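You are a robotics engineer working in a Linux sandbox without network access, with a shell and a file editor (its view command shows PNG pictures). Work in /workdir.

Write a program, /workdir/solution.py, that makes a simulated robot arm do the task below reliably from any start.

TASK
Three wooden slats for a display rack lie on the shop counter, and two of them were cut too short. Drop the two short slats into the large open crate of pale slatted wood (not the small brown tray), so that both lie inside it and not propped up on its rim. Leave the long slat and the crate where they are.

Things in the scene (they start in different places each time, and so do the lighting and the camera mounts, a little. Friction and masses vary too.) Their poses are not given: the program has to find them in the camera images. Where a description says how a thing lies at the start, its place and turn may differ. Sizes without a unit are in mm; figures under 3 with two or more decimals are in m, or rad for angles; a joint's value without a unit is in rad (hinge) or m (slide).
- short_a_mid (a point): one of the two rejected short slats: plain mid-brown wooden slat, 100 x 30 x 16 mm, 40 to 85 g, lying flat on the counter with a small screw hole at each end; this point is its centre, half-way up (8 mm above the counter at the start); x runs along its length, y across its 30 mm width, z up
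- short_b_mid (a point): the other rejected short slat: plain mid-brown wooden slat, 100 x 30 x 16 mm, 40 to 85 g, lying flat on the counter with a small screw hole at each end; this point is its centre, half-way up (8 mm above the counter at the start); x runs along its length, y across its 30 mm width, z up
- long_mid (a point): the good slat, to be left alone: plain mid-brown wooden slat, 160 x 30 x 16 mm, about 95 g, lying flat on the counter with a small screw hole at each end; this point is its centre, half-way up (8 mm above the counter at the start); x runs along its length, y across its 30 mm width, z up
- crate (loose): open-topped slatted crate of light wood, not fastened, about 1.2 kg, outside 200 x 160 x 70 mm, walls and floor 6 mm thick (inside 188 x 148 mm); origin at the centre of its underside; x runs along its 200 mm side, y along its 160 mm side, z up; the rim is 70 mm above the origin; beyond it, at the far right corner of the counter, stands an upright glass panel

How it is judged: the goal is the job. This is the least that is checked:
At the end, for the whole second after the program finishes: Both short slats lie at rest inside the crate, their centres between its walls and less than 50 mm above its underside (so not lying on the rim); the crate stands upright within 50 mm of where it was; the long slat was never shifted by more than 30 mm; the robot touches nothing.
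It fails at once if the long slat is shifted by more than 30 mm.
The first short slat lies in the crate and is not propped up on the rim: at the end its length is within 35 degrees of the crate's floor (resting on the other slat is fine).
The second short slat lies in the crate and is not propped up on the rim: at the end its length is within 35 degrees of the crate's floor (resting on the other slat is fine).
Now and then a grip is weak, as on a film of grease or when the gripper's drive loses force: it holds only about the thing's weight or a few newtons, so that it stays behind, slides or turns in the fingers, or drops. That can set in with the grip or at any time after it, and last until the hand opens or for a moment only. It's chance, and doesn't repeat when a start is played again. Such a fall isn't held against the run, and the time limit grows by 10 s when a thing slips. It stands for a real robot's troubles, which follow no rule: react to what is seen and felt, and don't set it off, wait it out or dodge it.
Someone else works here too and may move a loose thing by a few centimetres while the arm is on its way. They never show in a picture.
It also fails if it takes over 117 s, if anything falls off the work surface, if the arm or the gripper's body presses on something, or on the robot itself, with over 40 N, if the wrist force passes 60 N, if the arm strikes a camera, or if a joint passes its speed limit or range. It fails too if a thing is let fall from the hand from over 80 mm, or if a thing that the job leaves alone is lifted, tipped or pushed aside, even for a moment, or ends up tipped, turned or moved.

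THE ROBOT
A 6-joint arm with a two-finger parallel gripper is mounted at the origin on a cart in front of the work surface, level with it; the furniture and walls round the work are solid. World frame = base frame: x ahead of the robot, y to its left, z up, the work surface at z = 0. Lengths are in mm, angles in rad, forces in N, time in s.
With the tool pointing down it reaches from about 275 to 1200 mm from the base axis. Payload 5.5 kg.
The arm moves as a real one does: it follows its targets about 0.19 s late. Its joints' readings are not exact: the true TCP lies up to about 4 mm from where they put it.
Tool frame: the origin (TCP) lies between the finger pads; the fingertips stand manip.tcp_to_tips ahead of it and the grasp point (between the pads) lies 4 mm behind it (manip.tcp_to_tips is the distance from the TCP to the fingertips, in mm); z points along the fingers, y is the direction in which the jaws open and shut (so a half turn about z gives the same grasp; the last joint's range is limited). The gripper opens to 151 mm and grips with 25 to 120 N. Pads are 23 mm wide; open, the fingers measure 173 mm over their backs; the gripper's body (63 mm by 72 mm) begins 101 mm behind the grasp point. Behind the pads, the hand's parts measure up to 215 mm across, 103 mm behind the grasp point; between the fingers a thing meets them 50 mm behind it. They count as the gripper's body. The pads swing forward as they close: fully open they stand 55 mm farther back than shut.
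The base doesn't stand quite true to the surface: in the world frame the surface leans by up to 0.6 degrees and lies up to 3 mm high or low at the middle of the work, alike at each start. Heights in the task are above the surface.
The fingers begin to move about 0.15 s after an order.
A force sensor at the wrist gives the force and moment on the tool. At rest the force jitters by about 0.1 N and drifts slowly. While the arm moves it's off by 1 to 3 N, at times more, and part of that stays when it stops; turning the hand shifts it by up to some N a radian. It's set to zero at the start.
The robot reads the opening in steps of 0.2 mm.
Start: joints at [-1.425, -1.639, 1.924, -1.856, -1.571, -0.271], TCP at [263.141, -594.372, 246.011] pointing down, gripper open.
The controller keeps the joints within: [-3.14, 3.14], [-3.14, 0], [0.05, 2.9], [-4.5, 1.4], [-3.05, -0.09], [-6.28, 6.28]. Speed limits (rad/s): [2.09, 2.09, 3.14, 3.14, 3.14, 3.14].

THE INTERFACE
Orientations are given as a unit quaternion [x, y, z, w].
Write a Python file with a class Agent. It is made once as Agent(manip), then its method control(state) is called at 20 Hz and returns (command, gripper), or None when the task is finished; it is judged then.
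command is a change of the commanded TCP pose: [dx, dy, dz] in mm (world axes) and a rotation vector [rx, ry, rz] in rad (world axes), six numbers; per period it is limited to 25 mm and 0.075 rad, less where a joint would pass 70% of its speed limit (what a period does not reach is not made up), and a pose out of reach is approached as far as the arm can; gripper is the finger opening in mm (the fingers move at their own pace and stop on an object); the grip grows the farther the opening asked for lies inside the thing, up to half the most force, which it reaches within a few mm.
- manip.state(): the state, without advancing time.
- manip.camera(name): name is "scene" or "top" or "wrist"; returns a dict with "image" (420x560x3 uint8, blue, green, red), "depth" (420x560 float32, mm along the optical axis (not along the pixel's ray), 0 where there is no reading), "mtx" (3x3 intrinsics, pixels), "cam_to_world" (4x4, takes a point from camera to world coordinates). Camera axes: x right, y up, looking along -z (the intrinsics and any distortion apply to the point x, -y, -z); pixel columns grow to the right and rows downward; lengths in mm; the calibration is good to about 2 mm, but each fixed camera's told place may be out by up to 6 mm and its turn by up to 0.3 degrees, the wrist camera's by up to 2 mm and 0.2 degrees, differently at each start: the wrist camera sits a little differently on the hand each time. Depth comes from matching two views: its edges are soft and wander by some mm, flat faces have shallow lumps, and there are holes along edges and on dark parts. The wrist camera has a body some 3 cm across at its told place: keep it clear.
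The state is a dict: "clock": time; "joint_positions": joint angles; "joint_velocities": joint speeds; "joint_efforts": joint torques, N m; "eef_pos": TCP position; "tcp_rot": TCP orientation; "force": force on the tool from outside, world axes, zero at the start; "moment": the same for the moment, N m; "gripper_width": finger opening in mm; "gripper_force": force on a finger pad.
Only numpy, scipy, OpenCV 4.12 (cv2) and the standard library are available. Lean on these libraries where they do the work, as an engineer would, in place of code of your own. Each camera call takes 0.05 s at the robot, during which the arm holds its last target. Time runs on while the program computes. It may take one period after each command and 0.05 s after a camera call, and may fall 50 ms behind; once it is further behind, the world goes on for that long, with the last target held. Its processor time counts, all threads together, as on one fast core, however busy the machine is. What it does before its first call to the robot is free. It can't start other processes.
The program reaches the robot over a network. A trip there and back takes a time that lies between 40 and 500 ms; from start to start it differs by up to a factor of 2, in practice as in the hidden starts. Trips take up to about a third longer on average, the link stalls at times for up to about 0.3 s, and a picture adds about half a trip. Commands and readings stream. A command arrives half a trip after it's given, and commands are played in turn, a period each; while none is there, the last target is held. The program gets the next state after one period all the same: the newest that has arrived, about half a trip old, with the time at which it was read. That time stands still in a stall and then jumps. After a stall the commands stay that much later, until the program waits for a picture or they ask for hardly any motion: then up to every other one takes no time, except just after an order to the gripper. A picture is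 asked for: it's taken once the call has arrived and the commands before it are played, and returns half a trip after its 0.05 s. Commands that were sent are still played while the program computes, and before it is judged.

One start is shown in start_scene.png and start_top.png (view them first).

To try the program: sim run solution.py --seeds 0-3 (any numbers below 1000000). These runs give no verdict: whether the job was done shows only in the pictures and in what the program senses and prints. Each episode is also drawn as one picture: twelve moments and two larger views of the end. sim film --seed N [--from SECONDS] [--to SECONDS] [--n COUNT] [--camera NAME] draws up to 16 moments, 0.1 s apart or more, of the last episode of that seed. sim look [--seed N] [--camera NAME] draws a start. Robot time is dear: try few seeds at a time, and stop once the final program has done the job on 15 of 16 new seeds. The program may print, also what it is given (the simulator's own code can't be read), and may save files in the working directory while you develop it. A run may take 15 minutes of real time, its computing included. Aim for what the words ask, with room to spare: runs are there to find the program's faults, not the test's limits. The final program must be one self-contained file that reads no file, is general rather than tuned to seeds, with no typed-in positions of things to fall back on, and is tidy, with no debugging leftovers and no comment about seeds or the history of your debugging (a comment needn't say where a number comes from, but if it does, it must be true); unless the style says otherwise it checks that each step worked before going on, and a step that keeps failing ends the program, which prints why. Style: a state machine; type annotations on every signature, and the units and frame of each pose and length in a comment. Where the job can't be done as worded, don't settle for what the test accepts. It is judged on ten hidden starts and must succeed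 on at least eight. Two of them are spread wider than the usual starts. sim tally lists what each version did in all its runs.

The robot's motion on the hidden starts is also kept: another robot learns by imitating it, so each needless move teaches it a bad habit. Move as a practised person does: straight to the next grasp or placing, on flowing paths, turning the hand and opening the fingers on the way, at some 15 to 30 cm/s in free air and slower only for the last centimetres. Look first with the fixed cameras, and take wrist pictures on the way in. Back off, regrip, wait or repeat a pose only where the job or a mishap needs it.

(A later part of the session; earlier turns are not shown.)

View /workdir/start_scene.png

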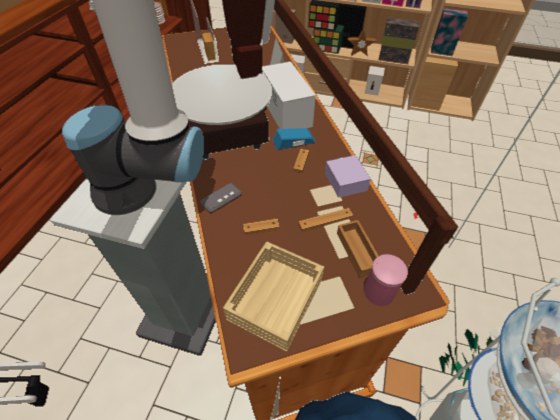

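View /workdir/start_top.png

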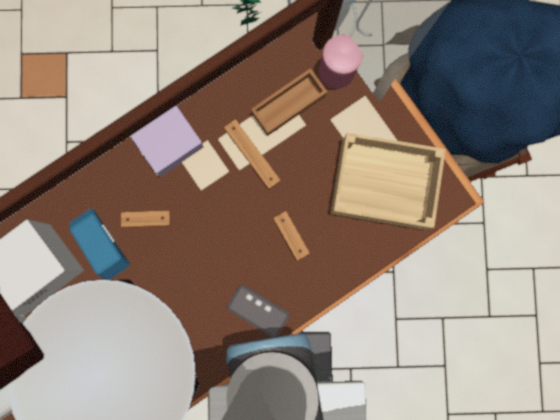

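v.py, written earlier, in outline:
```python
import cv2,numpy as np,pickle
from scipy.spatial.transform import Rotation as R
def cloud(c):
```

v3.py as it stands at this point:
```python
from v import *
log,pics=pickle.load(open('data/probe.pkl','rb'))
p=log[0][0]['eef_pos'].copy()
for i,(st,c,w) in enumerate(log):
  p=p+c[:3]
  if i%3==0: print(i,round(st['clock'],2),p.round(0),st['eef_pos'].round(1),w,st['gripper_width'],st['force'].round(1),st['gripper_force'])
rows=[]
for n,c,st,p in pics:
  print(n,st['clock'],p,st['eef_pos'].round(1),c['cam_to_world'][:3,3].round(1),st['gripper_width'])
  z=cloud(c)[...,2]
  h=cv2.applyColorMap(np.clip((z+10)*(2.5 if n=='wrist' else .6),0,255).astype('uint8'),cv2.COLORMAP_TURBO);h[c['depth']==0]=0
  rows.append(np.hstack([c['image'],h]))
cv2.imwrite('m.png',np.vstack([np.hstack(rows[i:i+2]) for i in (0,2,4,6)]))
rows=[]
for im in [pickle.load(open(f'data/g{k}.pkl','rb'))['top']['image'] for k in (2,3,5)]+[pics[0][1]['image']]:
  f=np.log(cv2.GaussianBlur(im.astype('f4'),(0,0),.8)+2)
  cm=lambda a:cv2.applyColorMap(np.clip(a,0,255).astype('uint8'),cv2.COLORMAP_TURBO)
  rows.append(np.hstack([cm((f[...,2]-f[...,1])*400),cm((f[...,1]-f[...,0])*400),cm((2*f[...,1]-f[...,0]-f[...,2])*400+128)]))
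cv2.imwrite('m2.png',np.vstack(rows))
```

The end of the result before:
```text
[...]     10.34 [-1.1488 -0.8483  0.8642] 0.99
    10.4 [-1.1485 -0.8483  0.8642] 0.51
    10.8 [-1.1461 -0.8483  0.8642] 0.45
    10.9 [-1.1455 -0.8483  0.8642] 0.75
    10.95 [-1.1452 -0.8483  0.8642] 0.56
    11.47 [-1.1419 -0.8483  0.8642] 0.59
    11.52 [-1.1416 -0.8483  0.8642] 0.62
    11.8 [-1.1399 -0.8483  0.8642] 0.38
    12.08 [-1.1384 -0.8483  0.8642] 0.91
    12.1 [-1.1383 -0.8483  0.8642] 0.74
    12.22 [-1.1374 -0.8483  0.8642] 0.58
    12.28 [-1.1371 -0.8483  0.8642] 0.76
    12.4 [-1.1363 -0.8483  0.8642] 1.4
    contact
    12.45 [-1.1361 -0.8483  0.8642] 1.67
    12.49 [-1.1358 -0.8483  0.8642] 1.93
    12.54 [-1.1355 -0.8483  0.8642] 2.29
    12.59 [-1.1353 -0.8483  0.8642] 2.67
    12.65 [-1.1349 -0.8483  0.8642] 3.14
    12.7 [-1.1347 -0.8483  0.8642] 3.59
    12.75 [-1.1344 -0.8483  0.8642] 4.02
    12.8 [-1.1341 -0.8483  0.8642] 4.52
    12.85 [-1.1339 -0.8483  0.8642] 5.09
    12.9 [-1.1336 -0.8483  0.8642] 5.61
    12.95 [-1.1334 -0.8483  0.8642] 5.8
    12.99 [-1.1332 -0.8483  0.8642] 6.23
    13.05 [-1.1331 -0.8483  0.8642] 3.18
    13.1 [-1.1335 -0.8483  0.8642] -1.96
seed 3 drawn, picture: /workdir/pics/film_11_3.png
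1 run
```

```bash
cd /workdir; cat > dist.py <<'E'
# slat and crate poses in the still pictures, by registering each to a calibrated top picture
from v import *
ref=pickle.load(open('data/g0.pkl','rb'))['top']
def ray(c,uv,z):
    K=c['mtx'];T=c['cam_to_world'];d=np.c_[(uv[:,0]-K[0,2])/K[0,0],-(uv[:,1]-K[1,2])/K[1,1],-np.ones(len(uv))]@T[:3,:3].T
    return T[:3,3]+d*((z-T[2,3])/d[:,2])[:,None]
def marks(im):
    h=cv2.cvtColor(im,cv2.COLOR_BGR2HSV);out=[]
    for lo,hi,box in [((115,18,90),(160,110,255),(100,70,230,200)),((90,110,50),(108,255,255),(40,170,160,300)),((155,40,130),(178,130,255),(310,10,400,100))]:
        m=cv2.inRange(h,lo,hi);k=np.zeros_like(m);k[box[1]:box[3],box[0]:box[2]]=1;m=cv2.morphologyEx(m*k,cv2.MORPH_OPEN,np.ones((5,5)))
        n,l,s,c=cv2.connectedComponentsWithStats(m);out.append(c[1+s[1:,4].argmax()])
    return np.array(out,'f4')
m0=marks(ref['image']);res={};vis=[]
for s in range(12,92):
    im=cv2.imread(f'looks/{s}.png')
    try: A=cv2.estimateAffinePartial2D(marks(im),m0,method=cv2.LMEDS)[0]
    except Exception: continue
    im=cv2.warpAffine(im,A,(560,420));f=cv2.GaussianBlur(im.astype('f4'),(0,0),.7);h=cv2.cvtColor(f/255,cv2.COLOR_BGR2HSV)
    bg=np.median(f[180:270,150:300,2])
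    m=((f[...,2]>1.25*bg)&(h[...,1]>.38)&(h[...,0]<40)).astype('uint8');m=cv2.morphologyEx(m,cv2.MORPH_OPEN,np.ones((5,5)))
    sh=[];lg=[]
    for C in cv2.findContours(m,0,1)[0]:
        Q=ray(ref,C[:,0].astype(float),10)[:,:2].astype('f4');c,(a,b),t=cv2.minAreaRect(Q)
        if a<b:a,b,t=b,a,t+90
        if 20<b<40 and 85<a<112: sh.append((*c,np.radians(t%180)))
        if 20<b<40 and 145<a<175: lg.append((*c,np.radians(t%180)))
    if len(sh)==2 and len(lg)==1: res[s]=(np.array(sh),np.array(lg[0]))
pickle.dump(res,open('data/dist.pkl','wb'));print(len(res))
q=-1.17;l=np.array([-np.sin(q),np.cos(q)]);a=np.array([np.cos(q),np.sin(q)])
S=np.array([v[0] for v in res.values()]);L=S[...,:2]@l;r=S[...,:2]@a
print('x,y range',S.reshape(-1,3).min(0),S.reshape(-1,3).max(0))
print('lateral pct',np.percentile(L,[0,10,25,50,75,90,100]).round())
d=np.stack([np.cos(S[...,2]),np.sin(S[...,2])],-1);near=L-50*abs(d@l)-15*abs(d@a)
print('farther slat, nearest corner',np.percentile(near.max(1),[0,10,25,50,75,90,100]).round(), (near.max(1)<573).mean())
for s,Ls,rs,ss in zip(res,L,r,S): print(s,Ls.round(),rs.round(),np.degrees(ss[:,2]).round())
E
python3 dist.py
```

```text
71
x,y range [363.82104492 -76.30302429   0.4149176 ] [661.91534424 294.69009399   2.13309303]
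lateral pct [366. 417. 448. 500. 547. 568. 655.]
farther slat, nearest corner [371. 442. 461. 498. 516. 537. 603.] 0.9859154929577465
12 [439. 577.] [ 40. 173.] [50. 36.]
13 [576. 534.] [-62. 217.] [60. 35.]
14 [572. 584.] [-36. 160.] [89. 95.]
15 [488. 513.] [  2. 103.] [70. 35.]
16 [452. 544.] [ 46. 101.] [46. 83.]
17 [441. 565.] [173.  -3.] [75. 80.]
18 [447. 440.] [ 18. 202.] [74. 34.]
19 [526. 569.] [25. 74.] [52. 59.]
21 [398. 480.] [211. 109.] [47. 24.]
22 [430. 536.] [164.  16.] [73. 85.]
23 [478. 655.] [137. 152.] [58. 36.]
25 [547. 498.] [  1. 143.] [60. 74.]
27 [419. 567.] [242. 177.] [61. 49.]
28 [444. 502.] [-45.  87.] [116.  29.]
29 [448. 568.] [114. 157.] [48. 68.]
30 [366. 501.] [212.  89.] [46. 80.]
31 [504. 558.] [157.  67.] [44. 44.]
32 [427. 557.] [206.  41.] [48. 73.]
33 [468. 552.] [-41.   7.] [63. 85.]
34 [500. 504.] [ 28. 137.] [87. 65.]
35 [450. 484.] [-21. 229.] [ 94. 106.]
36 [471. 495.] [104. 210.] [66. 85.]
37 [493. 458.] [ 13. 165.] [39. 95.]
38 [463. 425.] [ 26. 224.] [73. 56.]
39 [446. 519.] [ 68. 120.] [50. 64.]
40 [422. 558.] [176. 149.] [47. 30.]
41 [447. 547.] [44. 88.] [100.  94.]
42 [499. 549.] [ 37. 116.] [92. 76.]
43 [401. 534.] [160. 115.] [36. 76.]
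44 [481. 486.] [ 68. 213.] [91. 63.]
45 [458. 549.] [ 52. 195.] [67. 55.]
46 [506. 585.] [ 81. 173.] [90. 75.]
47 [593. 527.] [-38. 162.] [82. 58.]
48 [405. 513.] [216.  67.] [27. 65.]
49 [469. 430.] [ 39. 203.] [109.  79.]
50 [520. 572.] [118. 189.] [78. 65.]
53 [435. 506.] [ 4. 62.] [94. 56.]
54 [432. 558.] [134.  72.] [73. 48.]
55 [474. 502.] [ 80. 176.] [53. 92.]
56 [525. 579.] [ 32. 107.] [71. 69.]
57 [526. 545.] [ 72. 162.] [89. 62.]
58 [552. 509.] [ 82. 238.] [67. 31.]
59 [404. 493.] [218. 100.] [73. 53.]
60 [400. 481.] [148.  92.] [ 98. 122.]
61 [468. 434.] [-56.  88.] [ 75. 113.]
62 [541. 621.] [-64. 161.] [65. 32.]
63 [469. 537.] [ 91. 142.] [58. 80.]
65 [414. 484.] [145.  18.] [52. 60.]
66 [476. 552.] [148. 219.] [72. 72.]
67 [429. 546.] [-80.  91.] [60. 48.]
68 [410. 492.] [ 68. 127.] [62. 67.]
70 [463. 546.] [ 96. 201.] [37. 83.]
71 [419. 379.] [-37. 243.] [63. 69.]
72 [476. 499.] [107. 172.] [41. 31.]
73 [479. 382.] [-27. 204.] [114.  36.]
74 [413. 517.] [143.  54.] [79. 89.]
75 [446. 592.] [ 23. 154.] [77. 91.]
76 [433. 554.] [-25. 158.] [85. 87.]
77 [383. 561.] [211.  37.] [36. 54.]
78 [551. 568.] [-87. 138.] [57. 93.]
79 [467. 548.] [ 99. 112.] [59. 83.]
80 [448. 518.] [-20. 178.] [97. 55.]
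81 [547. 529.] [ 11. 112.] [62. 53.]
82 [417. 570.] [172. 122.] [93. 66.]
83 [513. 493.] [-28. 137.] [64. 46.]
84 [401. 553.] [147.  44.] [41. 77.]
85 [480. 579.] [67. 43.] [89. 83.]
86 [517. 503.] [ 94. 189.] [49. 66.]
87 [472. 547.] [190.  80.] [65. 89.]
88 [510. 536.] [-68.  50.] [54. 83.]
91 [370. 511.] [200.  38.] [82. 47.]
```

```bash
cd /workdir; cat > feas.py <<'E'
import numpy as np,pickle,sys
D1,A2,A3,D4,D5,TL=180.7,612.7,571.55,174.15,119.85,385.0
def ik(p,t):
    W=p-TL*t; rr=np.hypot(W[:,0],W[:,1]); ok=rr>D4+20
    q0=np.arctan2(W[:,1],W[:,0])-np.arcsin(np.clip(D4/rr,-1,1))
    a=np.c_[np.cos(q0),np.sin(q0)];l=np.c_[-a[:,1],a[:,0]]
    Wr=(W[:,:2]*a).sum(1);tr=(t[:,:2]*a).sum(1);tl=(t[:,:2]*l).sum(1)
    b=np.arctan2(-tr,-t[:,2]);e5=np.c_[np.cos(b),-np.sin(b)]
    w1=np.c_[Wr,W[:,2]-D1]-D5*e5;d=np.hypot(*w1.T)
    q2=np.arccos(np.clip((d*d-A2*A2-A3*A3)/(2*A2*A3),-1,1))
    ph=np.arctan2(w1[:,1],w1[:,0])+np.arctan2(A3*np.sin(q2),A2+A3*np.cos(q2));u=np.c_[np.cos(ph),np.sin(ph)]
    cl=np.full(len(p),1e3);n=np.c_[-e5[:,1],e5[:,0]]
    for P in [w1+e5*i+n*j for i in(-62,0,60,120) for j in(-46,46)]:
        s=np.clip((P*u).sum(1),0,A2);cl=np.minimum(cl,np.hypot(*(P-u*s[:,None]).T)-(78-16*s/A2))
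    cl=np.minimum(cl,np.hypot(np.maximum(w1[:,0]-76,0),np.maximum(w1[:,1]-95,0))-48)
    return ok&(q2<2.89)&(abs(tl)<.99),q0,cl,q2
res=pickle.load(open('data/dist.pkl','rb'))
def study(QM,CL,EM,MM,S0,verbose=False):
  az,e,s=[g.ravel() for g in np.meshgrid(np.radians(np.arange(-40,110,1.)),np.radians(np.arange(EM,70,1.)),[S0,S0+10,35,50])]
  t=np.c_[np.cos(az)*np.cos(e),np.sin(az)*np.cos(e),-np.sin(e)];h=np.c_[np.cos(az),np.sin(az)]
  good=[]
  for k,(sh,lg) in res.items():
    o=[]
    for x,y,th in sh:
      m=(th-az+np.pi/2)%np.pi-np.pi/2;d=np.c_[np.cos(az+m),np.sin(az+m)]
      tip=np.array([x,y])-50*d+h*(s+15*abs(np.sin(m)))[:,None]
      p=np.c_[tip-h*(12.5*np.cos(e)-11.5*np.sin(e))[:,None],3+12.5*np.sin(e)+11.5*np.cos(e)]
      ok,q0,cl,q2=ik(p,t);ok&=(q0<QM)&(cl>CL)&(abs(m)<np.radians(MM))
      o.append((np.degrees(e[ok].max()).round(),np.degrees(abs(m[ok]).min()).round()) if ok.any() else None)
    good.append([i is not None for i in o])
    if verbose: print(k,[None if i is None else (int(i[0]),int(i[1])) for i in o],end='; ')
  g=np.array(good);print('\nq0<%.2f clear %d elev>%d misalign<%d overlap %d: both %.2f, at least one %.2f'%(QM,CL,EM,MM,S0,g.all(1).mean(),g.any(1).mean()))
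if __name__=='__main__':
  study(-1.18,8,14,45,14,True);study(-1.18,8,14,30,14);study(-1.18,8,20,45,14);study(-1.17,0,11,60,10);study(-1.17,-20,11,60,10);study(-1.16,-20,5,90,0);study(-1.18,8,14,90,-65)
E
python3 feas.py
```

```text
12 [(50, 0), (15, 0)]; 13 [None, (31, 0)]; 14 [None, None]; 15 [(25, 8), (30, 10)]; 16 [(48, 0), None]; 17 [(46, 3), None]; 18 [(37, 3), (52, 0)]; 19 [(18, 0), None]; 21 [(58, 0), (38, 22)]; 22 [(49, 0), None]; 23 [(40, 0), None]; 25 [None, (32, 16)]; 27 [(52, 0), (17, 10)]; 28 [None, (32, 19)]; 29 [(48, 0), None]; 30 [(63, 0), (27, 24)]; 31 [(36, 0), None]; 32 [(53, 0), None]; 33 [(26, 0), None]; 34 [(19, 33), (32, 6)]; 35 [(27, 28), None]; 36 [(39, 0), (29, 29)]; 37 [(26, 18), (31, 32)]; 38 [(34, 6), (52, 0)]; 39 [(48, 0), (27, 10)]; 40 [(54, 0), (19, 9)]; 41 [(30, 35), None]; 42 [(19, 39), None]; 43 [(58, 0), (18, 31)]; 44 [(28, 33), (39, 0)]; 45 [(39, 0), (23, 9)]; 46 [(21, 39), None]; 47 [None, (28, 5)]; 48 [(58, 0), (25, 9)]; 49 [None, (47, 6)]; 50 [(23, 28), None]; 53 [(35, 25), (29, 0)]; 54 [(48, 0), None]; 55 [(39, 0), (20, 40)]; 56 [(16, 20), None]; 57 [(14, 45), (21, 16)]; 58 [None, (38, 0)]; 59 [(53, 0), (35, 0)]; 60 [(44, 22), None]; 61 [(22, 9), None]; 62 [None, None]; 63 [(40, 0), (18, 38)]; 65 [(55, 0), (30, 0)]; 66 [(38, 8), (18, 35)]; 67 [(45, 0), (18, 0)]; 68 [(54, 0), (35, 6)]; 70 [(44, 7), None]; 71 [(49, 0), (58, 0)]; 72 [(41, 3), (38, 5)]; 73 [None, (61, 0)]; 74 [(50, 2), (15, 41)]; 75 [(38, 7), None]; 76 [(34, 13), None]; 77 [(61, 0), None]; 78 [None, None]; 79 [(41, 0), None]; 80 [(27, 31), (32, 0)]; 81 [None, (25, 0)]; 82 [(43, 20), None]; 83 [None, (38, 0)]; 84 [(58, 0), None]; 85 [(29, 30), None]; 86 [(29, 0), (34, 7)]; 87 [(41, 0), None]; 88 [None, None]; 91 [(57, 0), (25, 5)]; 
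q0<-1.18 clear 8 elev>14 misalign<45 overlap 14: both 0.44, at least one 0.94

q0<-1.18 clear 8 elev>14 misalign<30 overlap 14: both 0.30, at least one 0.90

q0<-1.18 clear 8 elev>20 misalign<45 overlap 14: both 0.30, at least one 0.90

q0<-1.17 clear 0 elev>11 misalign<60 overlap 10: both 0.68, at least one 0.96

q0<-1.17 clear -20 elev>11 misalign<60 overlap 10: both 0.73, at least one 0.96

q0<-1.16 clear -20 elev>5 misalign<90 overlap 0: both 0.87, at least one 0.99

q0<-1.18 clear 8 elev>14 misalign<90 overlap -65: both 0.99, at least one 1.00
```

```bash
cd /workdir; cat > kin.py <<'E'
import numpy as np
def frames(q):
    T=np.diag([-1.,-1,1,1]);out=[]
    for t,dd,a,al in zip(q,[180.7,0,0,174.15,119.85,385.0],[0,-612.7,-571.55,0,0,0],[np.pi/2,0,0,np.pi/2,-np.pi/2,0]):
      c,s_,ca,sa=np.cos(t),np.sin(t),np.cos(al),np.sin(al)
      T=T@np.array([[c,-s_*ca,s_*sa,a*c],[s_,c*ca,-c*sa,a*s_],[0,sa,ca,dd],[0,0,0,1]]);out.append(T)
    return out
E
python3 -c "
from kin import *
np.set_printoptions(suppress=True,precision=2)
print(frames([-1.425,-1.6387,1.9242,-1.8563,-1.5708,-0.271])[-1])
for q in [[-1.2,-1.75,2.8,-1.75,-2.6,-1.57],[-1.2,-1.75,2.8,-1.75,-.55,-1.57],[-1.2,-1.47,2.84,-1.9,-.55,-1.57],[-1.2,-1.47,2.84,-1.9,-2.6,-1.57]]:
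  F=frames(q);print(F[-1],F[2][:3,3],F[4][:3,3])
"
```

```text
[[  -0.91   -0.4    -0.    263.35]
 [  -0.4     0.91   -0.   -594.74]
 [   0.     -0.     -1.    246.02]
 [   0.      0.      0.      1.  ]]
[[   0.23   -0.24   -0.94 -108.72]
 [  -0.6    -0.8     0.06 -150.19]
 [  -0.76    0.55   -0.33   68.29]
 [   0.      0.      0.      1.  ]] [  63.48 -163.27  287.81] [ 253.77 -172.13  196.15]
[[  0.23  -0.72   0.65 503.91]
 [ -0.6    0.42   0.68  90.26]
 [ -0.77  -0.55  -0.34  66.51]
 [  0.     0.     0.     1.  ]] [  63.48 -163.27  287.81] [ 253.77 -172.13  196.15]
[[  0.18  -0.75   0.63 490.92]
 [ -0.47   0.5    0.73 123.68]
 [ -0.86  -0.43  -0.26  25.09]
 [  0.     0.     0.     1.  ]] [  63.65 -163.71  230.22] [ 247.92 -157.08  126.82]
[[   0.18   -0.21   -0.96 -121.61]
 [  -0.47   -0.88    0.1  -117.02]
 [  -0.86    0.43   -0.26   26.48]
 [   0.      0.      0.      1.  ]] [  63.65 -163.71  230.22] [ 247.92 -157.08  126.82]
```

```bash
cd /workdir; cat > kin.py <<'E'
import numpy as np
from scipy.spatial.transform import Rotation as Rot
D1,A2,A3,D4,D5,TL=180.7,612.7,571.55,174.15,119.85,385.0
def fk(q):
    q=np.atleast_2d(q);c,s=np.cos(q[:,0]),np.sin(q[:,0]);o=np.zeros(len(q))
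    a=np.c_[c,s,o];l=np.c_[-s,c,o];up=np.array([0,0,1.])
    def dirn(x): return a*np.cos(x)[:,None]-up*np.sin(x)[:,None]
    b=q[:,1:4].sum(1)+np.pi/2
    w1=up*D1+A2*dirn(q[:,1])+A3*dirn(q[:,1]+q[:,2])+D4*l;e5=dirn(b);d=dirn(b+np.pi/2)
    t=l*np.cos(q[:,4:5])-d*np.sin(q[:,4:5])
    x=e5*np.cos(q[:,5:6])+np.cross(t,e5)*np.sin(q[:,5:6])
    return w1+D5*e5+TL*t,np.stack([x,np.cross(t,x),t],-1)
def ik(p,R):
    p=np.atleast_2d(p);R=R.reshape(-1,3,3);t=R[:,:,2];W=p-TL*t
    q0=np.arctan2(W[:,1],W[:,0])-np.arcsin(D4/np.hypot(W[:,0],W[:,1]))
    a=np.c_[np.cos(q0),np.sin(q0),0*q0];l=np.c_[-a[:,1],a[:,0],0*q0]
    b=np.arctan2(-(t*a).sum(1),-t[:,2]);e5=a*np.cos(b)[:,None]-np.outer(np.sin(b),[0,0,1])
    w=W-D5*e5;r=(w*a).sum(1);z=w[:,2]-D1
    q2=np.arccos((r*r+z*z-A2*A2-A3*A3)/(2*A2*A3));q1=-np.arctan2(z,r)-np.arctan2(A3*np.sin(q2),A2+A3*np.cos(q2))
    x=R[:,:,0]
    return np.c_[q0,q1,q2,b-np.pi/2-q1-q2,-np.arccos((t*l).sum(1)),np.arctan2((x*np.cross(t,e5)).sum(1),(x*e5).sum(1))]
def hand(az,e):
    t=np.array([np.cos(az)*np.cos(e),np.sin(az)*np.cos(e),-np.sin(e)]);x=np.array([np.cos(az)*np.sin(e),np.sin(az)*np.sin(e),np.cos(e)])
    return np.c_[x,np.cross(t,x),t]
E
cat > probe4.py <<'E'
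import pickle
class Agent:
    def __init__(s, m):
        s.m=m; s.g=s.run(); s.log=[]; s.pics=[]; s.w=60
    def step(s,q):
        (p0,p1),(R0,R1)=fk(np.array([s.q,q])); s.q=q
        return np.r_[p1-p0,Rot.from_matrix(R1@R0.T).as_rotvec()]
    def move(s,q,T):
        q0=s.q.copy();t=np.linspace(0,1,int(T*20)+1)[1:]
        for k in t*t*(3-2*t): yield s.step(q0+k*(q-q0))
    def wait(s,n):
        for _ in range(n): yield np.zeros(6)
    def pic(s,*ns):
        for n in ns: s.pics.append((n,s.m.camera(n),s.m.state(),s.q.copy()))
        pickle.dump((s.log,s.pics),open('data/probe.pkl','wb'))
    def run(s):
        s.q=s.st['joint_positions'].copy()
        s.pic('top','scene')
        yield from s.move(ik(np.array([440,-20,150.]),hand(.75,.45))[0],3.6)
        yield from s.move(ik(np.array([430,10,65.]),hand(.75,.45))[0],.8)
        s.pic('wrist','wrist','top','scene')
        s.w=30
        yield from s.move(ik(np.array([500,-160,135.]),hand(.6,.7))[0],1.5)
        s.pic('wrist','top','scene')
        q=np.array([-1.23,-1.62,2.82,-1.72,-.55,s.q[5]])
        yield from s.move(q,1.5)
        yield from s.wait(15); e0=s.st['joint_efforts'].copy()
        while s.q[2]<2.898:
            yield s.step(s.q+np.array([0,0,.0005,0,0,0])); e=s.st['joint_efforts']-e0; e0+=.05*e
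            if abs(e[2])>3 or abs(e[3])>1.2: print('contact',s.st['joint_positions'],e);break
        print(s.st['joint_positions'])
        yield from s.move(s.q-np.array([0,0,.02,0,0,0]),.3)
        s.pic('scene','top')
    def control(s, st):
        s.st=st
        c=next(s.g,None)
        if c is None: return None
        s.log.append((st,s.q.copy(),s.w))
        return c,s.w
E
cat kin.py probe4.py > p4.py; python3 -c "
from kin import *
np.set_printoptions(suppress=True,precision=2)
q0=np.array([-1.425,-1.6387,1.9242,-1.8563,-1.5708,-0.271]);p,R=fk(q0);print(p,R,ik(p,R))
Q=[q0]+[ik(np.array(p,float),hand(a,e))[0] for p,a,e in [([440,-20,150],.75,.45),([430,10,65],.75,.45),([500,-160,135],.6,.7)]]
Q+=[np.array([-1.23,-1.62,2.82,-1.72,-.55,Q[-1][5]]),np.array([-1.23,-1.62,2.9,-1.72,-.55,Q[-1][5]])]
for a,b in zip(Q,Q[1:]): print(b,fk(np.linspace(a,b,6))[0].round().tolist())
"
```

```text
[[ 263.35 -594.74  246.02]] [[[ 0.4  -0.91 -0.  ]
  [-0.91 -0.4  -0.  ]
  [ 0.    0.   -1.  ]]] [[-1.43 -1.64  1.92 -1.86 -1.57 -0.27]]
[-1.52 -2.06  2.63 -1.21 -0.81 -2.67] [[263.0, -595.0, 246.0], [292.0, -460.0, 198.0], [326.0, -328.0, 168.0], [362.0, -208.0, 154.0], [401.0, -104.0, 150.0], [440.0, -20.0, 150.0]]
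[-1.56 -1.96  2.78 -1.44 -0.84 -2.7 ] [[440.0, -20.0, 150.0], [438.0, -16.0, 132.0], [436.0, -11.0, 114.0], [434.0, -5.0, 97.0], [432.0, 2.0, 81.0], [430.0, 10.0, 65.0]]
[-1.34 -1.9   2.52 -1.78 -0.78 -2.11] [[430.0, 10.0, 65.0], [436.0, -26.0, 70.0], [446.0, -62.0, 79.0], [460.0, -97.0, 93.0], [478.0, -130.0, 112.0], [500.0, -160.0, 135.0]]
[-1.23 -1.62  2.82 -1.72 -0.55 -2.11] [[500.0, -160.0, 135.0], [505.0, -107.0, 106.0], [506.0, -53.0, 84.0], [505.0, 2.0, 68.0], [501.0, 56.0, 59.0], [494.0, 110.0, 56.0]]
[-1.23 -1.62  2.9  -1.72 -0.55 -2.11] [[494.0, 110.0, 56.0], [490.0, 121.0, 55.0], [486.0, 132.0, 53.0], [482.0, 143.0, 52.0], [478.0, 154.0, 52.0], [474.0, 165.0, 51.0]]
```

```bash
cd /workdir; python3 - <<'E'
s=open('probe4.py').read()
s=s.replace("        s.w=30\n","        s.w=30\n        yield from s.move(ik(np.array([450,-20,150.]),hand(.7,.55))[0],.7)\n").replace("[500,-160,135.]","[480,-220,135.]").replace("        q=np.array([-1.23","        yield from s.move(ik(np.array([490,20,140.]),hand(.7,.45))[0],1.3)\n        q=np.array([-1.23").replace("s.q[5]])\n        yield from s.move(q,1.5)","s.q[5]])\n        yield from s.move(q,1.)")
open('probe4.py','w').write(s)
E
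cat kin.py probe4.py > p4.py; sim run p4.py --seeds 21; cat > v3.py <<'E'
from v import *
from kin import *
np.set_printoptions(suppress=True,precision=3,linewidth=200)
log,pics=pickle.load(open('data/probe.pkl','rb'))
for i,(st,q,w) in enumerate(log):
  if i%8==0: print(i,round(st['clock'],2),q,(st['joint_positions']-q),w,st['gripper_width'],st['force'].round(1),st['joint_efforts'][1:4].round(1))
rows=[]
for n,c,st,q in pics[2:]:
  print(n,st['clock'],fk(q)[0],st['eef_pos'].round(1),c['cam_to_world'][:3,3].round(1),st['gripper_width'])
  z=cloud(c)[...,2]
  h=cv2.applyColorMap(np.clip((z+10)*(2.5 if n=='wrist' else .6),0,255).astype('uint8'),cv2.COLORMAP_TURBO);h[c['depth']==0]=0
  rows+=[c['image']]+([h] if n=='wrist' else [])
rows+=[rows[0]*0]*(-len(rows)%3)
cv2.imwrite('m.png',np.vstack([np.hstack(rows[i:i+3]) for i in range(0,len(rows),3)]))
E
python3 v3.py
```

View /workdir/m.png

```text
seed 21: ran (24.89 s)
  peaks (forces smoothed over 0.04 s; joint_speed as a share of its limit): {'wrist_N': 1.34, 'joint_speed': 0.33}
  printed:
    [-1.23300891 -1.6160167   2.89355424 -1.72280185 -0.55271734 -2.44364714]
seed 21 drawn, picture: /workdir/pics/film_12_21.png
1 run
0 0.0 [-1.425 -1.639  1.925 -1.856 -1.57  -0.272] [ 0.     0.    -0.    -0.    -0.     0.001] 60 150.846 [0. 0. 0.] [-41.5 -47.1  -4.5]
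8 1.27 [-1.429 -1.657  1.955 -1.829 -1.538 -0.374] [ 0.004  0.018 -0.03  -0.028 -0.032  0.103] 60 150.846 [0.1 0.  0.1] [-41.8 -46.8  -4.4]
16 1.67 [-1.439 -1.698  2.024 -1.765 -1.464 -0.609] [ 0.012  0.05  -0.084 -0.077 -0.09   0.286] 60 101.556 [ 0.3 -0.3 -0. ] [-41.6 -45.8  -4.2]
24 2.05 [-1.453 -1.756  2.12  -1.677 -1.36  -0.937] [ 0.018  0.078 -0.13  -0.119 -0.14   0.442] 60 60.078 [-0.3  0.4  0.5] [-37.9 -45.4  -4. ]
32 2.47 [-1.468 -1.824  2.233 -1.573 -1.239 -1.32 ] [ 0.022  0.094 -0.157 -0.143 -0.168  0.531] 60 60.078 [-0.1  0.7  1. ] [-31.8 -44.5  -3.6]
40 2.87 [-1.485 -1.894  2.35  -1.466 -1.114 -1.717] [ 0.023  0.101 -0.169 -0.154 -0.181  0.571] 60 60.078 [-0.1  1.3 -0.2] [-23.8 -44.   -3.2]
48 3.26 [-1.5   -1.96   2.46  -1.366 -0.996 -2.09 ] [ 0.022  0.099 -0.165 -0.151 -0.177  0.558] 60 60.078 [-0.2  1.5  0.8] [-15.5 -42.9  -2.6]
56 3.66 [-1.513 -2.014  2.551 -1.282 -0.899 -2.399] [ 0.019  0.086 -0.141 -0.13  -0.152  0.479] 60 60.078 [-1.2  1.2  1.1] [ -7.2 -41.6  -2.1]
64 4.06 [-1.521 -2.05   2.611 -1.227 -0.834 -2.604] [ 0.013  0.062 -0.101 -0.093 -0.109  0.342] 60 60.078 [-1.3  1.5  1.6] [  0.1 -40.6  -1.6]
72 4.47 [-1.524 -2.06   2.631 -1.213 -0.814 -2.668] [ 0.005  0.026 -0.044 -0.037 -0.047  0.144] 60 60.078 [-0.5  1.4  1. ] [  5.6 -39.8  -1.2]
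80 4.84 [-1.546 -2.     2.718 -1.348 -0.831 -2.685] [ 0.021 -0.056 -0.094  0.132  0.01   0.035] 60 60.078 [-0.3  1.7  1.3] [  8.3 -39.5  -1.1]
88 5.27 [-1.56  -1.962  2.777 -1.44  -0.843 -2.694] [ 0.023 -0.068 -0.104  0.161  0.019  0.017] 30 60.078 [-0.8  2.   1.2] [  8.7 -34.5  -1. ]
96 7.78 [-1.495 -2.117  2.677 -1.329 -0.805 -2.548] [-0.068  0.16   0.102 -0.114 -0.041 -0.151] 30 60.078 [-0.6  1.7  1.2] [  2.6 -31.7  -0.6]
104 8.18 [-1.466 -2.172  2.63  -1.294 -0.789 -2.478] [-0.06   0.127  0.092 -0.085 -0.035 -0.137] 30 29.946 [-0.4  1.4  0.6] [  4.9 -36.5  -0.9]
112 8.57 [-1.452 -2.071  2.578 -1.419 -0.795 -2.401] [-0.023 -0.097  0.064  0.127  0.002 -0.098] 30 29.946 [-0.2  1.7  1.8] [ 24.8 -39.1  -2.5]
120 8.98 [-1.431 -1.929  2.506 -1.594 -0.802 -2.292] [-0.03  -0.193  0.099  0.239  0.009 -0.151] 30 29.946 [-0.5  2.6  1.1] [ 13.4 -42.2  -2.4]
128 9.34 [-1.416 -1.828  2.454 -1.718 -0.808 -2.215] [-0.028 -0.178  0.091  0.221  0.009 -0.139] 30 29.946 [-0.9  1.7  1.6] [  0.6 -40.2  -2.3]
136 11.39 [-1.408 -1.846  2.473 -1.698 -0.792 -2.23 ] [-0.008  0.029 -0.024 -0.032 -0.017  0.021] 30 29.946 [-0.3  1.4  0.7] [-15.6 -38.6  -2.9]
144 11.78 [-1.381 -1.964  2.573 -1.564 -0.726 -2.324] [-0.034  0.14  -0.118 -0.158 -0.079  0.11 ] 30 29.946 [-0.4  0.1  1.2] [-20.2 -35.8  -2.2]
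152 12.18 [-1.354 -2.082  2.673 -1.43  -0.659 -2.419] [-0.042  0.175 -0.147 -0.197 -0.099  0.137] 30 29.946 [-0.9  1.4  1.1] [ -9.3 -37.2  -2.3]
160 12.59 [-1.34  -2.081  2.704 -1.418 -0.637 -2.441] [-0.027  0.047 -0.072 -0.066 -0.05   0.059] 30 29.946 [-0.3  2.2  1.1] [  7.3 -40.1  -2.6]
168 12.95 [-1.28  -1.829  2.768 -1.583 -0.59  -2.441] [-0.071 -0.272 -0.077  0.177 -0.059  0.004] 30 29.946 [-0.9  2.6  1.7] [ 20.9 -40.6  -2.9]
176 13.39 [-1.231 -1.624  2.819 -1.718 -0.551 -2.441] [-0.081 -0.326 -0.082  0.215 -0.064 -0.002] 30 29.946 [-0.3  2.   2. ] [  7.7 -31.4  -1.7]
184 13.79 [-1.23  -1.62   2.82  -1.72  -0.55  -2.441] [-0.02  -0.071 -0.018  0.047 -0.016 -0.002] 30 29.946 [-0.3  2.1  0.6] [-21.4 -22.2  -0.4]
192 14.18 [-1.23  -1.62   2.82  -1.72  -0.55  -2.441] [-0.003  0.001  0.    -0.    -0.003 -0.002] 30 29.946 [-0.2  2.   2.2] [-14.4 -16.8  -0.7]
200 14.57 [-1.23  -1.62   2.824 -1.72  -0.55  -2.441] [-0.002  0.003 -0.003 -0.002 -0.002 -0.002] 30 29.946 [-0.4  1.9  1.9] [-12.9 -16.4  -0.7]
208 14.98 [-1.23  -1.62   2.828 -1.72  -0.55  -2.441] [-0.002  0.003 -0.005 -0.002 -0.002 -0.002] 30 29.946 [-0.7  1.8  1.9] [-12.8 -16.3  -0.7]
216 15.38 [-1.23  -1.62   2.832 -1.72  -0.55  -2.441] [-0.002  0.003 -0.005 -0.002 -0.002 -0.002] 30 29.946 [-0.3  1.8  1.9] [-12.6 -16.1  -0.7]
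224 15.77 [-1.23  -1.62   2.836 -1.72  -0.55  -2.441] [-0.002  0.003 -0.005 -0.002 -0.002 -0.002] 30 29.946 [-0.3  1.9  2.3] [-12.5 -15.9  -0.7]
232 16.18 [-1.23  -1.62   2.84  -1.72  -0.55  -2.441] [-0.003  0.003 -0.005 -0.002 -0.002 -0.002] 30 29.946 [-0.3  1.9  1.9] [-12.3 -15.8  -0.7]
240 16.57 [-1.23  -1.62   2.844 -1.72  -0.55  -2.441] [-0.003  0.003 -0.005 -0.002 -0.002 -0.002] 30 29.946 [-0.7  1.6  2. ] [-12.1 -15.6  -0.7]
248 16.99 [-1.23  -1.62   2.848 -1.72  -0.55  -2.441] [-0.003  0.003 -0.005 -0.002 -0.002 -0.002] 30 29.946 [-0.4  1.9  2.1] [-11.9 -15.4  -0.7]
256 17.39 [-1.23  -1.62   2.852 -1.72  -0.55  -2.441] [-0.003  0.003 -0.005 -0.002 -0.002 -0.002] 30 29.946 [-0.6  1.6  2. ] [-11.7 -15.2  -0.6]
264 17.79 [-1.23  -1.62   2.856 -1.72  -0.55  -2.441] [-0.003  0.003 -0.005 -0.002 -0.002 -0.002] 30 29.946 [-0.5  1.8  2. ] [-11.5 -15.   -0.6]
272 18.19 [-1.23  -1.62   2.86  -1.72  -0.55  -2.441] [-0.003  0.003 -0.005 -0.002 -0.002 -0.002] 30 29.946 [-0.6  1.9  2.1] [-11.3 -14.8  -0.6]
280 18.58 [-1.23  -1.62   2.864 -1.72  -0.55  -2.441] [-0.003  0.003 -0.005 -0.002 -0.002 -0.002] 30 29.946 [-0.6  1.7  2. ] [-11.1 -14.6  -0.6]
288 18.99 [-1.23  -1.62   2.868 -1.72  -0.55  -2.441] [-0.003  0.003 -0.005 -0.002 -0.002 -0.002] 30 29.946 [-0.5  1.8  2.2] [-11.  -14.4  -0.5]
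296 19.39 [-1.23  -1.62   2.872 -1.72  -0.55  -2.441] [-0.003  0.004 -0.005 -0.002 -0.002 -0.002] 30 29.946 [-0.3  1.8  2.2] [-10.8 -14.2  -0.5]
304 19.77 [-1.23  -1.62   2.876 -1.72  -0.55  -2.441] [-0.003  0.004 -0.005 -0.002 -0.002 -0.002] 30 29.946 [-0.3  1.8  2.2] [-10.6 -14.   -0.5]
312 20.19 [-1.23  -1.62   2.88  -1.72  -0.55  -2.441] [-0.003  0.004 -0.005 -0.002 -0.003 -0.002] 30 29.946 [-0.5  1.7  2.1] [-10.4 -13.8  -0.5]
320 20.59 [-1.23  -1.62   2.884 -1.72  -0.55  -2.441] [-0.003  0.004 -0.005 -0.003 -0.003 -0.002] 30 29.946 [-0.4  1.7  1.8] [-10.2 -13.7  -0.5]
328 20.98 [-1.23  -1.62   2.888 -1.72  -0.55  -2.441] [-0.003  0.004 -0.005 -0.003 -0.003 -0.002] 30 29.946 [-0.4  1.8  2.1] [-10.1 -13.5  -0.4]
336 21.38 [-1.23  -1.62   2.892 -1.72  -0.55  -2.441] [-0.003  0.004 -0.005 -0.003 -0.003 -0.002] 30 29.946 [-0.5  1.9  2.1] [ -9.9 -13.3  -0.4]
344 21.79 [-1.23  -1.62   2.896 -1.72  -0.55  -2.441] [-0.003  0.004 -0.005 -0.003 -0.003 -0.002] 30 29.946 [-0.8  2.   2.3] [ -9.7 -13.1  -0.4]
352 22.19 [-1.23  -1.62   2.883 -1.72  -0.55  -2.441] [-0.003  0.004  0.012 -0.003 -0.003 -0.002] 30 29.946 [-0.6  1.6  2.1] [ -9.5 -12.9  -0.4]
wrist 5.8167 [[430.  10.  65.]] [430.    9.4  67. ] [ 338.6 -116.6  249.2] 60.078
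wrist 6.3083 [[430.  10.  65.]] [429.8  10.4  65. ] [ 337.2 -110.5  237.5] 60.078
top 6.825 [[430.  10.  65.]] [429.8  10.4  65. ] [ 383.9   51.3 1380.4] 60.078
scene 7.3667 [[430.  10.  65.]] [429.8  10.4  65. ] [ 658.7 -575.7  850.1] 60.078
wrist 10.1333 [[ 480. -220.  135.]] [ 479.4 -217.9  135.4] [ 406.5 -289.3  340.4] 29.946
top 10.675 [[ 480. -220.  135.]] [ 479.8 -219.6  135. ] [ 383.9   51.3 1380.4] 29.946
scene 11.175 [[ 480. -220.  135.]] [ 479.8 -219.6  135. ] [ 658.7 -575.7  850.1] 29.946
scene 22.925 [[479.839 149.979  51.858]] [479.3 151.3  51.8] [ 658.7 -575.7  850.1] 29.946
top 23.4417 [[479.839 149.979  51.858]] [479.6 150.4  51.9] [ 383.9   51.3 1380.4] 29.946
```

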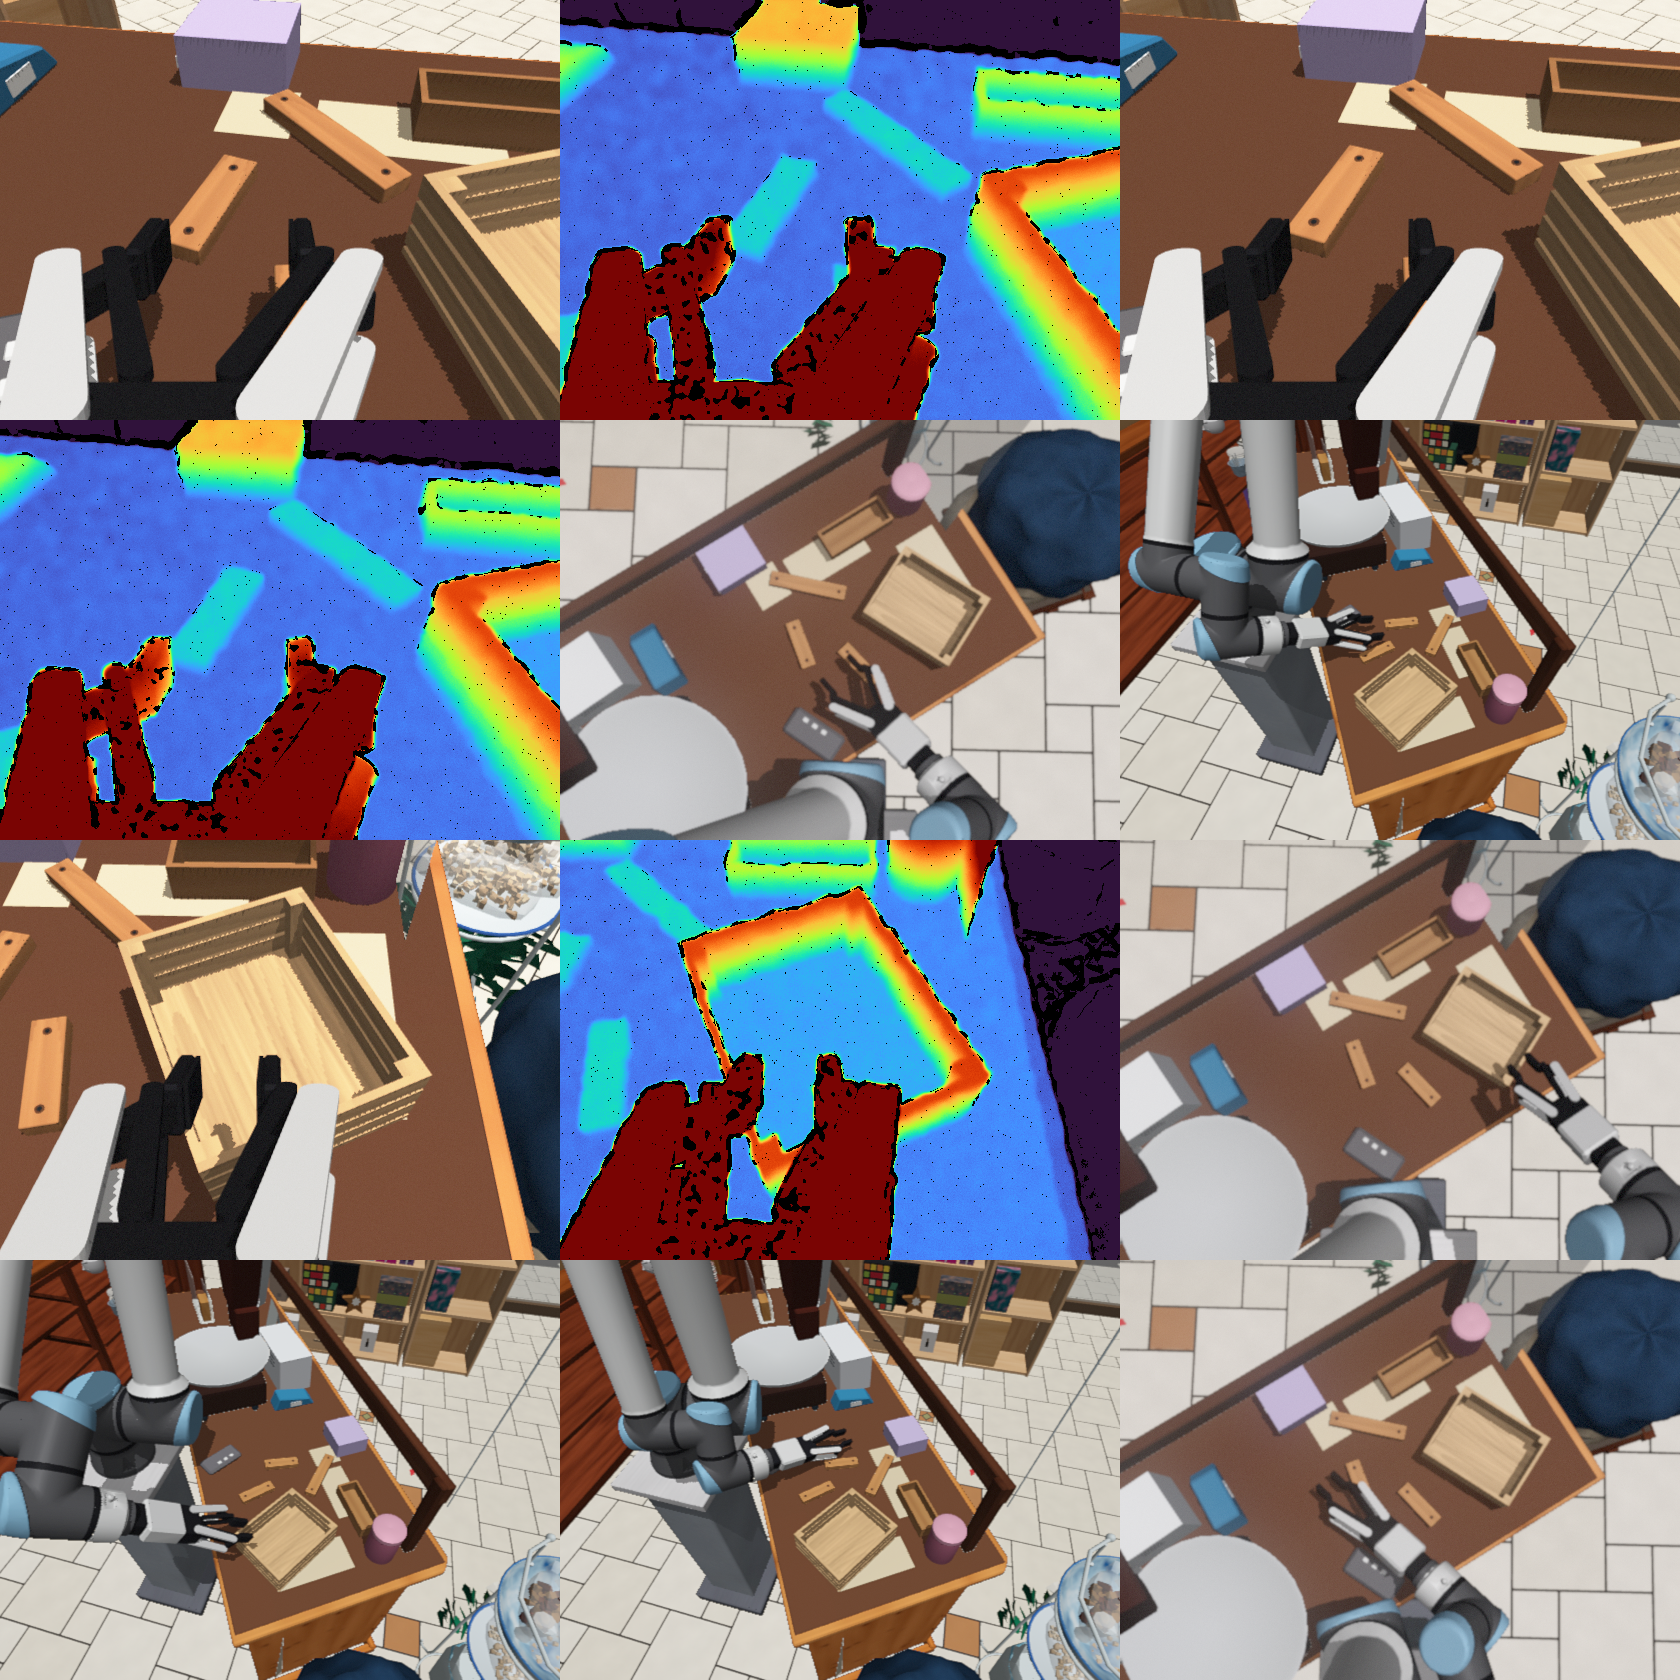

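```bash
cd /workdir; cat > v6.py <<'E'
from v import *
from kin import *
log,pics=pickle.load(open('data/probe.pkl','rb'))
def plot(sets,x0,x1,y0,y1,sc,step,title):
    im=np.full((int((y1-y0)*sc),int((x1-x0)*sc),3),255,'uint8')
    for x in range(x0,x1,step): cv2.line(im,(int((x-x0)*sc),0),(int((x-x0)*sc),2000),(200,200,200));cv2.putText(im,str(x),(int((x-x0)*sc),10),0,.35,0)
    for y in range(y0,y1,step): cv2.line(im,(0,int((y1-y)*sc)),(2000,int((y1-y)*sc)),(200,200,200));cv2.putText(im,str(y),(0,int((y1-y)*sc)),0,.35,0)
    for X,Y,c in sets:
        i=((y1-Y)*sc).astype(int);j=((X-x0)*sc).astype(int);m=(i>=0)&(i<im.shape[0]-1)&(j>=0)&(j<im.shape[1]-1);
        for a in (0,1):
          for b in (0,1): im[i[m]+a,j[m]+b]=c[m]
    cv2.putText(im,title,(40,30),0,.6,(0,0,255));return im
cm=lambda v,a,b:cv2.applyColorMap(np.clip((v-a)/(b-a)*255,0,255).astype('uint8')[:,None],cv2.COLORMAP_TURBO)[:,0]
def good(c):
    d=c['depth'];return (cv2.erode(d,np.ones((3,3)))>0)&(cv2.dilate(d,np.ones((3,3)))-cv2.erode(d,np.ones((3,3)))<.025*d)
rows=[]
for k in (3,6):
    n,c,st,q=pics[k];C=np.array([[0,.9426,.3338,89.94],[1,0,0,25.29],[0,.3338,-.9426,-210.21],[0,0,0,1]]);c=dict(c,cam_to_world=C)
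    P=cloud(c)[good(c)];P=P[(P[:,2]<25)&(P[:,0]>-25)&(abs(P[:,1])<100)]
    rows.append(np.hstack([plot([(P[:,2],P[:,1],cm(P[:,0],-10,30))],-140,30,-90,90,3,10,'z,y'),plot([(P[:,2],P[:,0],cm(abs(P[:,1]),0,80))],-140,30,-90,90,3,10,'z,x')]))
S=[];S2=[];S3=[];S4=[]
for n,c,st,q in pics[2:]:
    if n=='wrist':continue
    p,Rm=fk(q);P=cloud(c)[good(c)];P=P[P[:,2]>25];Q=(P-p[0])@Rm[0];Q=Q[(np.hypot(Q[:,0],Q[:,1])<75)&(Q[:,2]<-90)]
    S.append((Q[:,2],Q[:,1],cm(Q[:,0],-50,50)));S2.append((Q[:,2],Q[:,0],cm(Q[:,1],-50,50)))
    a=np.array([np.cos(q[0]),np.sin(q[0]),0]);l=np.array([-a[1],a[0],0]);b=q[1:4].sum()+np.pi/2;e5=a*np.cos(b)-np.array([0,0,np.sin(b)])
    w1=p[0]-TL*Rm[0][:,2]-D5*e5;Q=(P-w1)@np.c_[e5,l,np.cross(e5,l)];Q=Q[(abs(Q[:,2])<75)&(Q[:,0]>-90)]
    S3.append((Q[:,0],Q[:,1],cm(Q[:,2],-60,60)))
    u=a*np.cos(q[1])-np.array([0,0,np.sin(q[1])]);Q=(P-[0,0,D1])@np.c_[u,l,np.cross(u,l)];Q=Q[(Q[:,1]>110)&(Q[:,1]<280)]
    S4.append((Q[:,0],Q[:,2],cm(Q[:,1],100,280)))
a=np.vstack(rows);b=np.vstack([plot(S,-480,-80,-80,80,2,20,'z,y'),plot(S2,-480,-80,-80,80,2,20,'z,x'),np.hstack([plot(S3,-100,200,-220,110,4/3,20,'wrist1'),plot(S4,-100,200,-165,165,4/3,20,'upper')])[:440]])
cv2.imwrite('m.png',np.hstack([a,b]))
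for k in (2,3):
    c=pics[k][1];P=cloud(c);hsv=cv2.cvtColor(c['image'],cv2.COLOR_BGR2HSV);m=(hsv[...,2]>190)&(hsv[...,1]>90)&(P[...,1]>45)&(P[...,0]<520)&(P[...,2]<30)&(c['depth']>0)
    print(cv2.minAreaRect(P[m][:,:2].astype('f4')),np.median(P[m][:,2]),np.median(P[100:200,50:150,2]))
E
python3 v6.py
```

View /workdir/m.png

```text
((501.19921875, 241.39187622070312), (386.57440185546875, 80.5499496459961), 82.03040313720703) 19.596778960612596 3.0624621980966538
((503.28533935546875, 254.33343505859375), (414.5480651855469, 83.19134521484375), 81.49022674560547) 19.66038872764409 3.006610736329989
```

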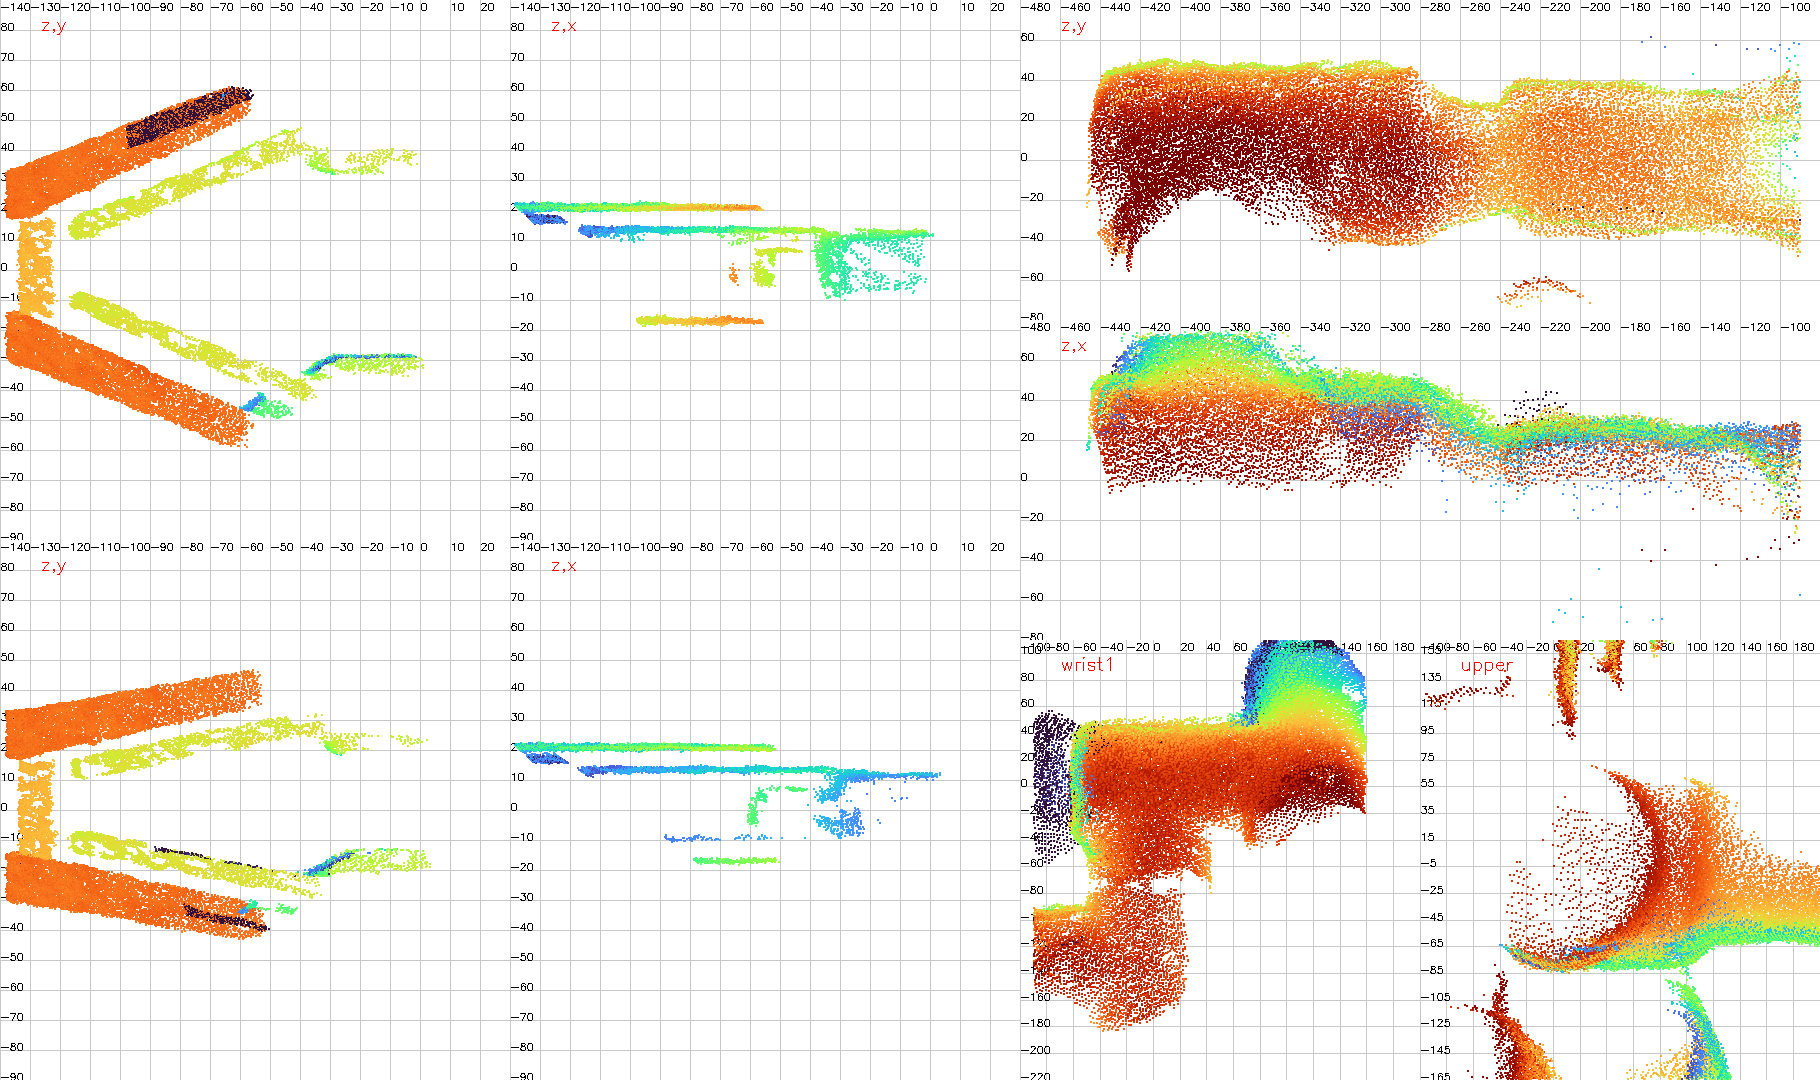

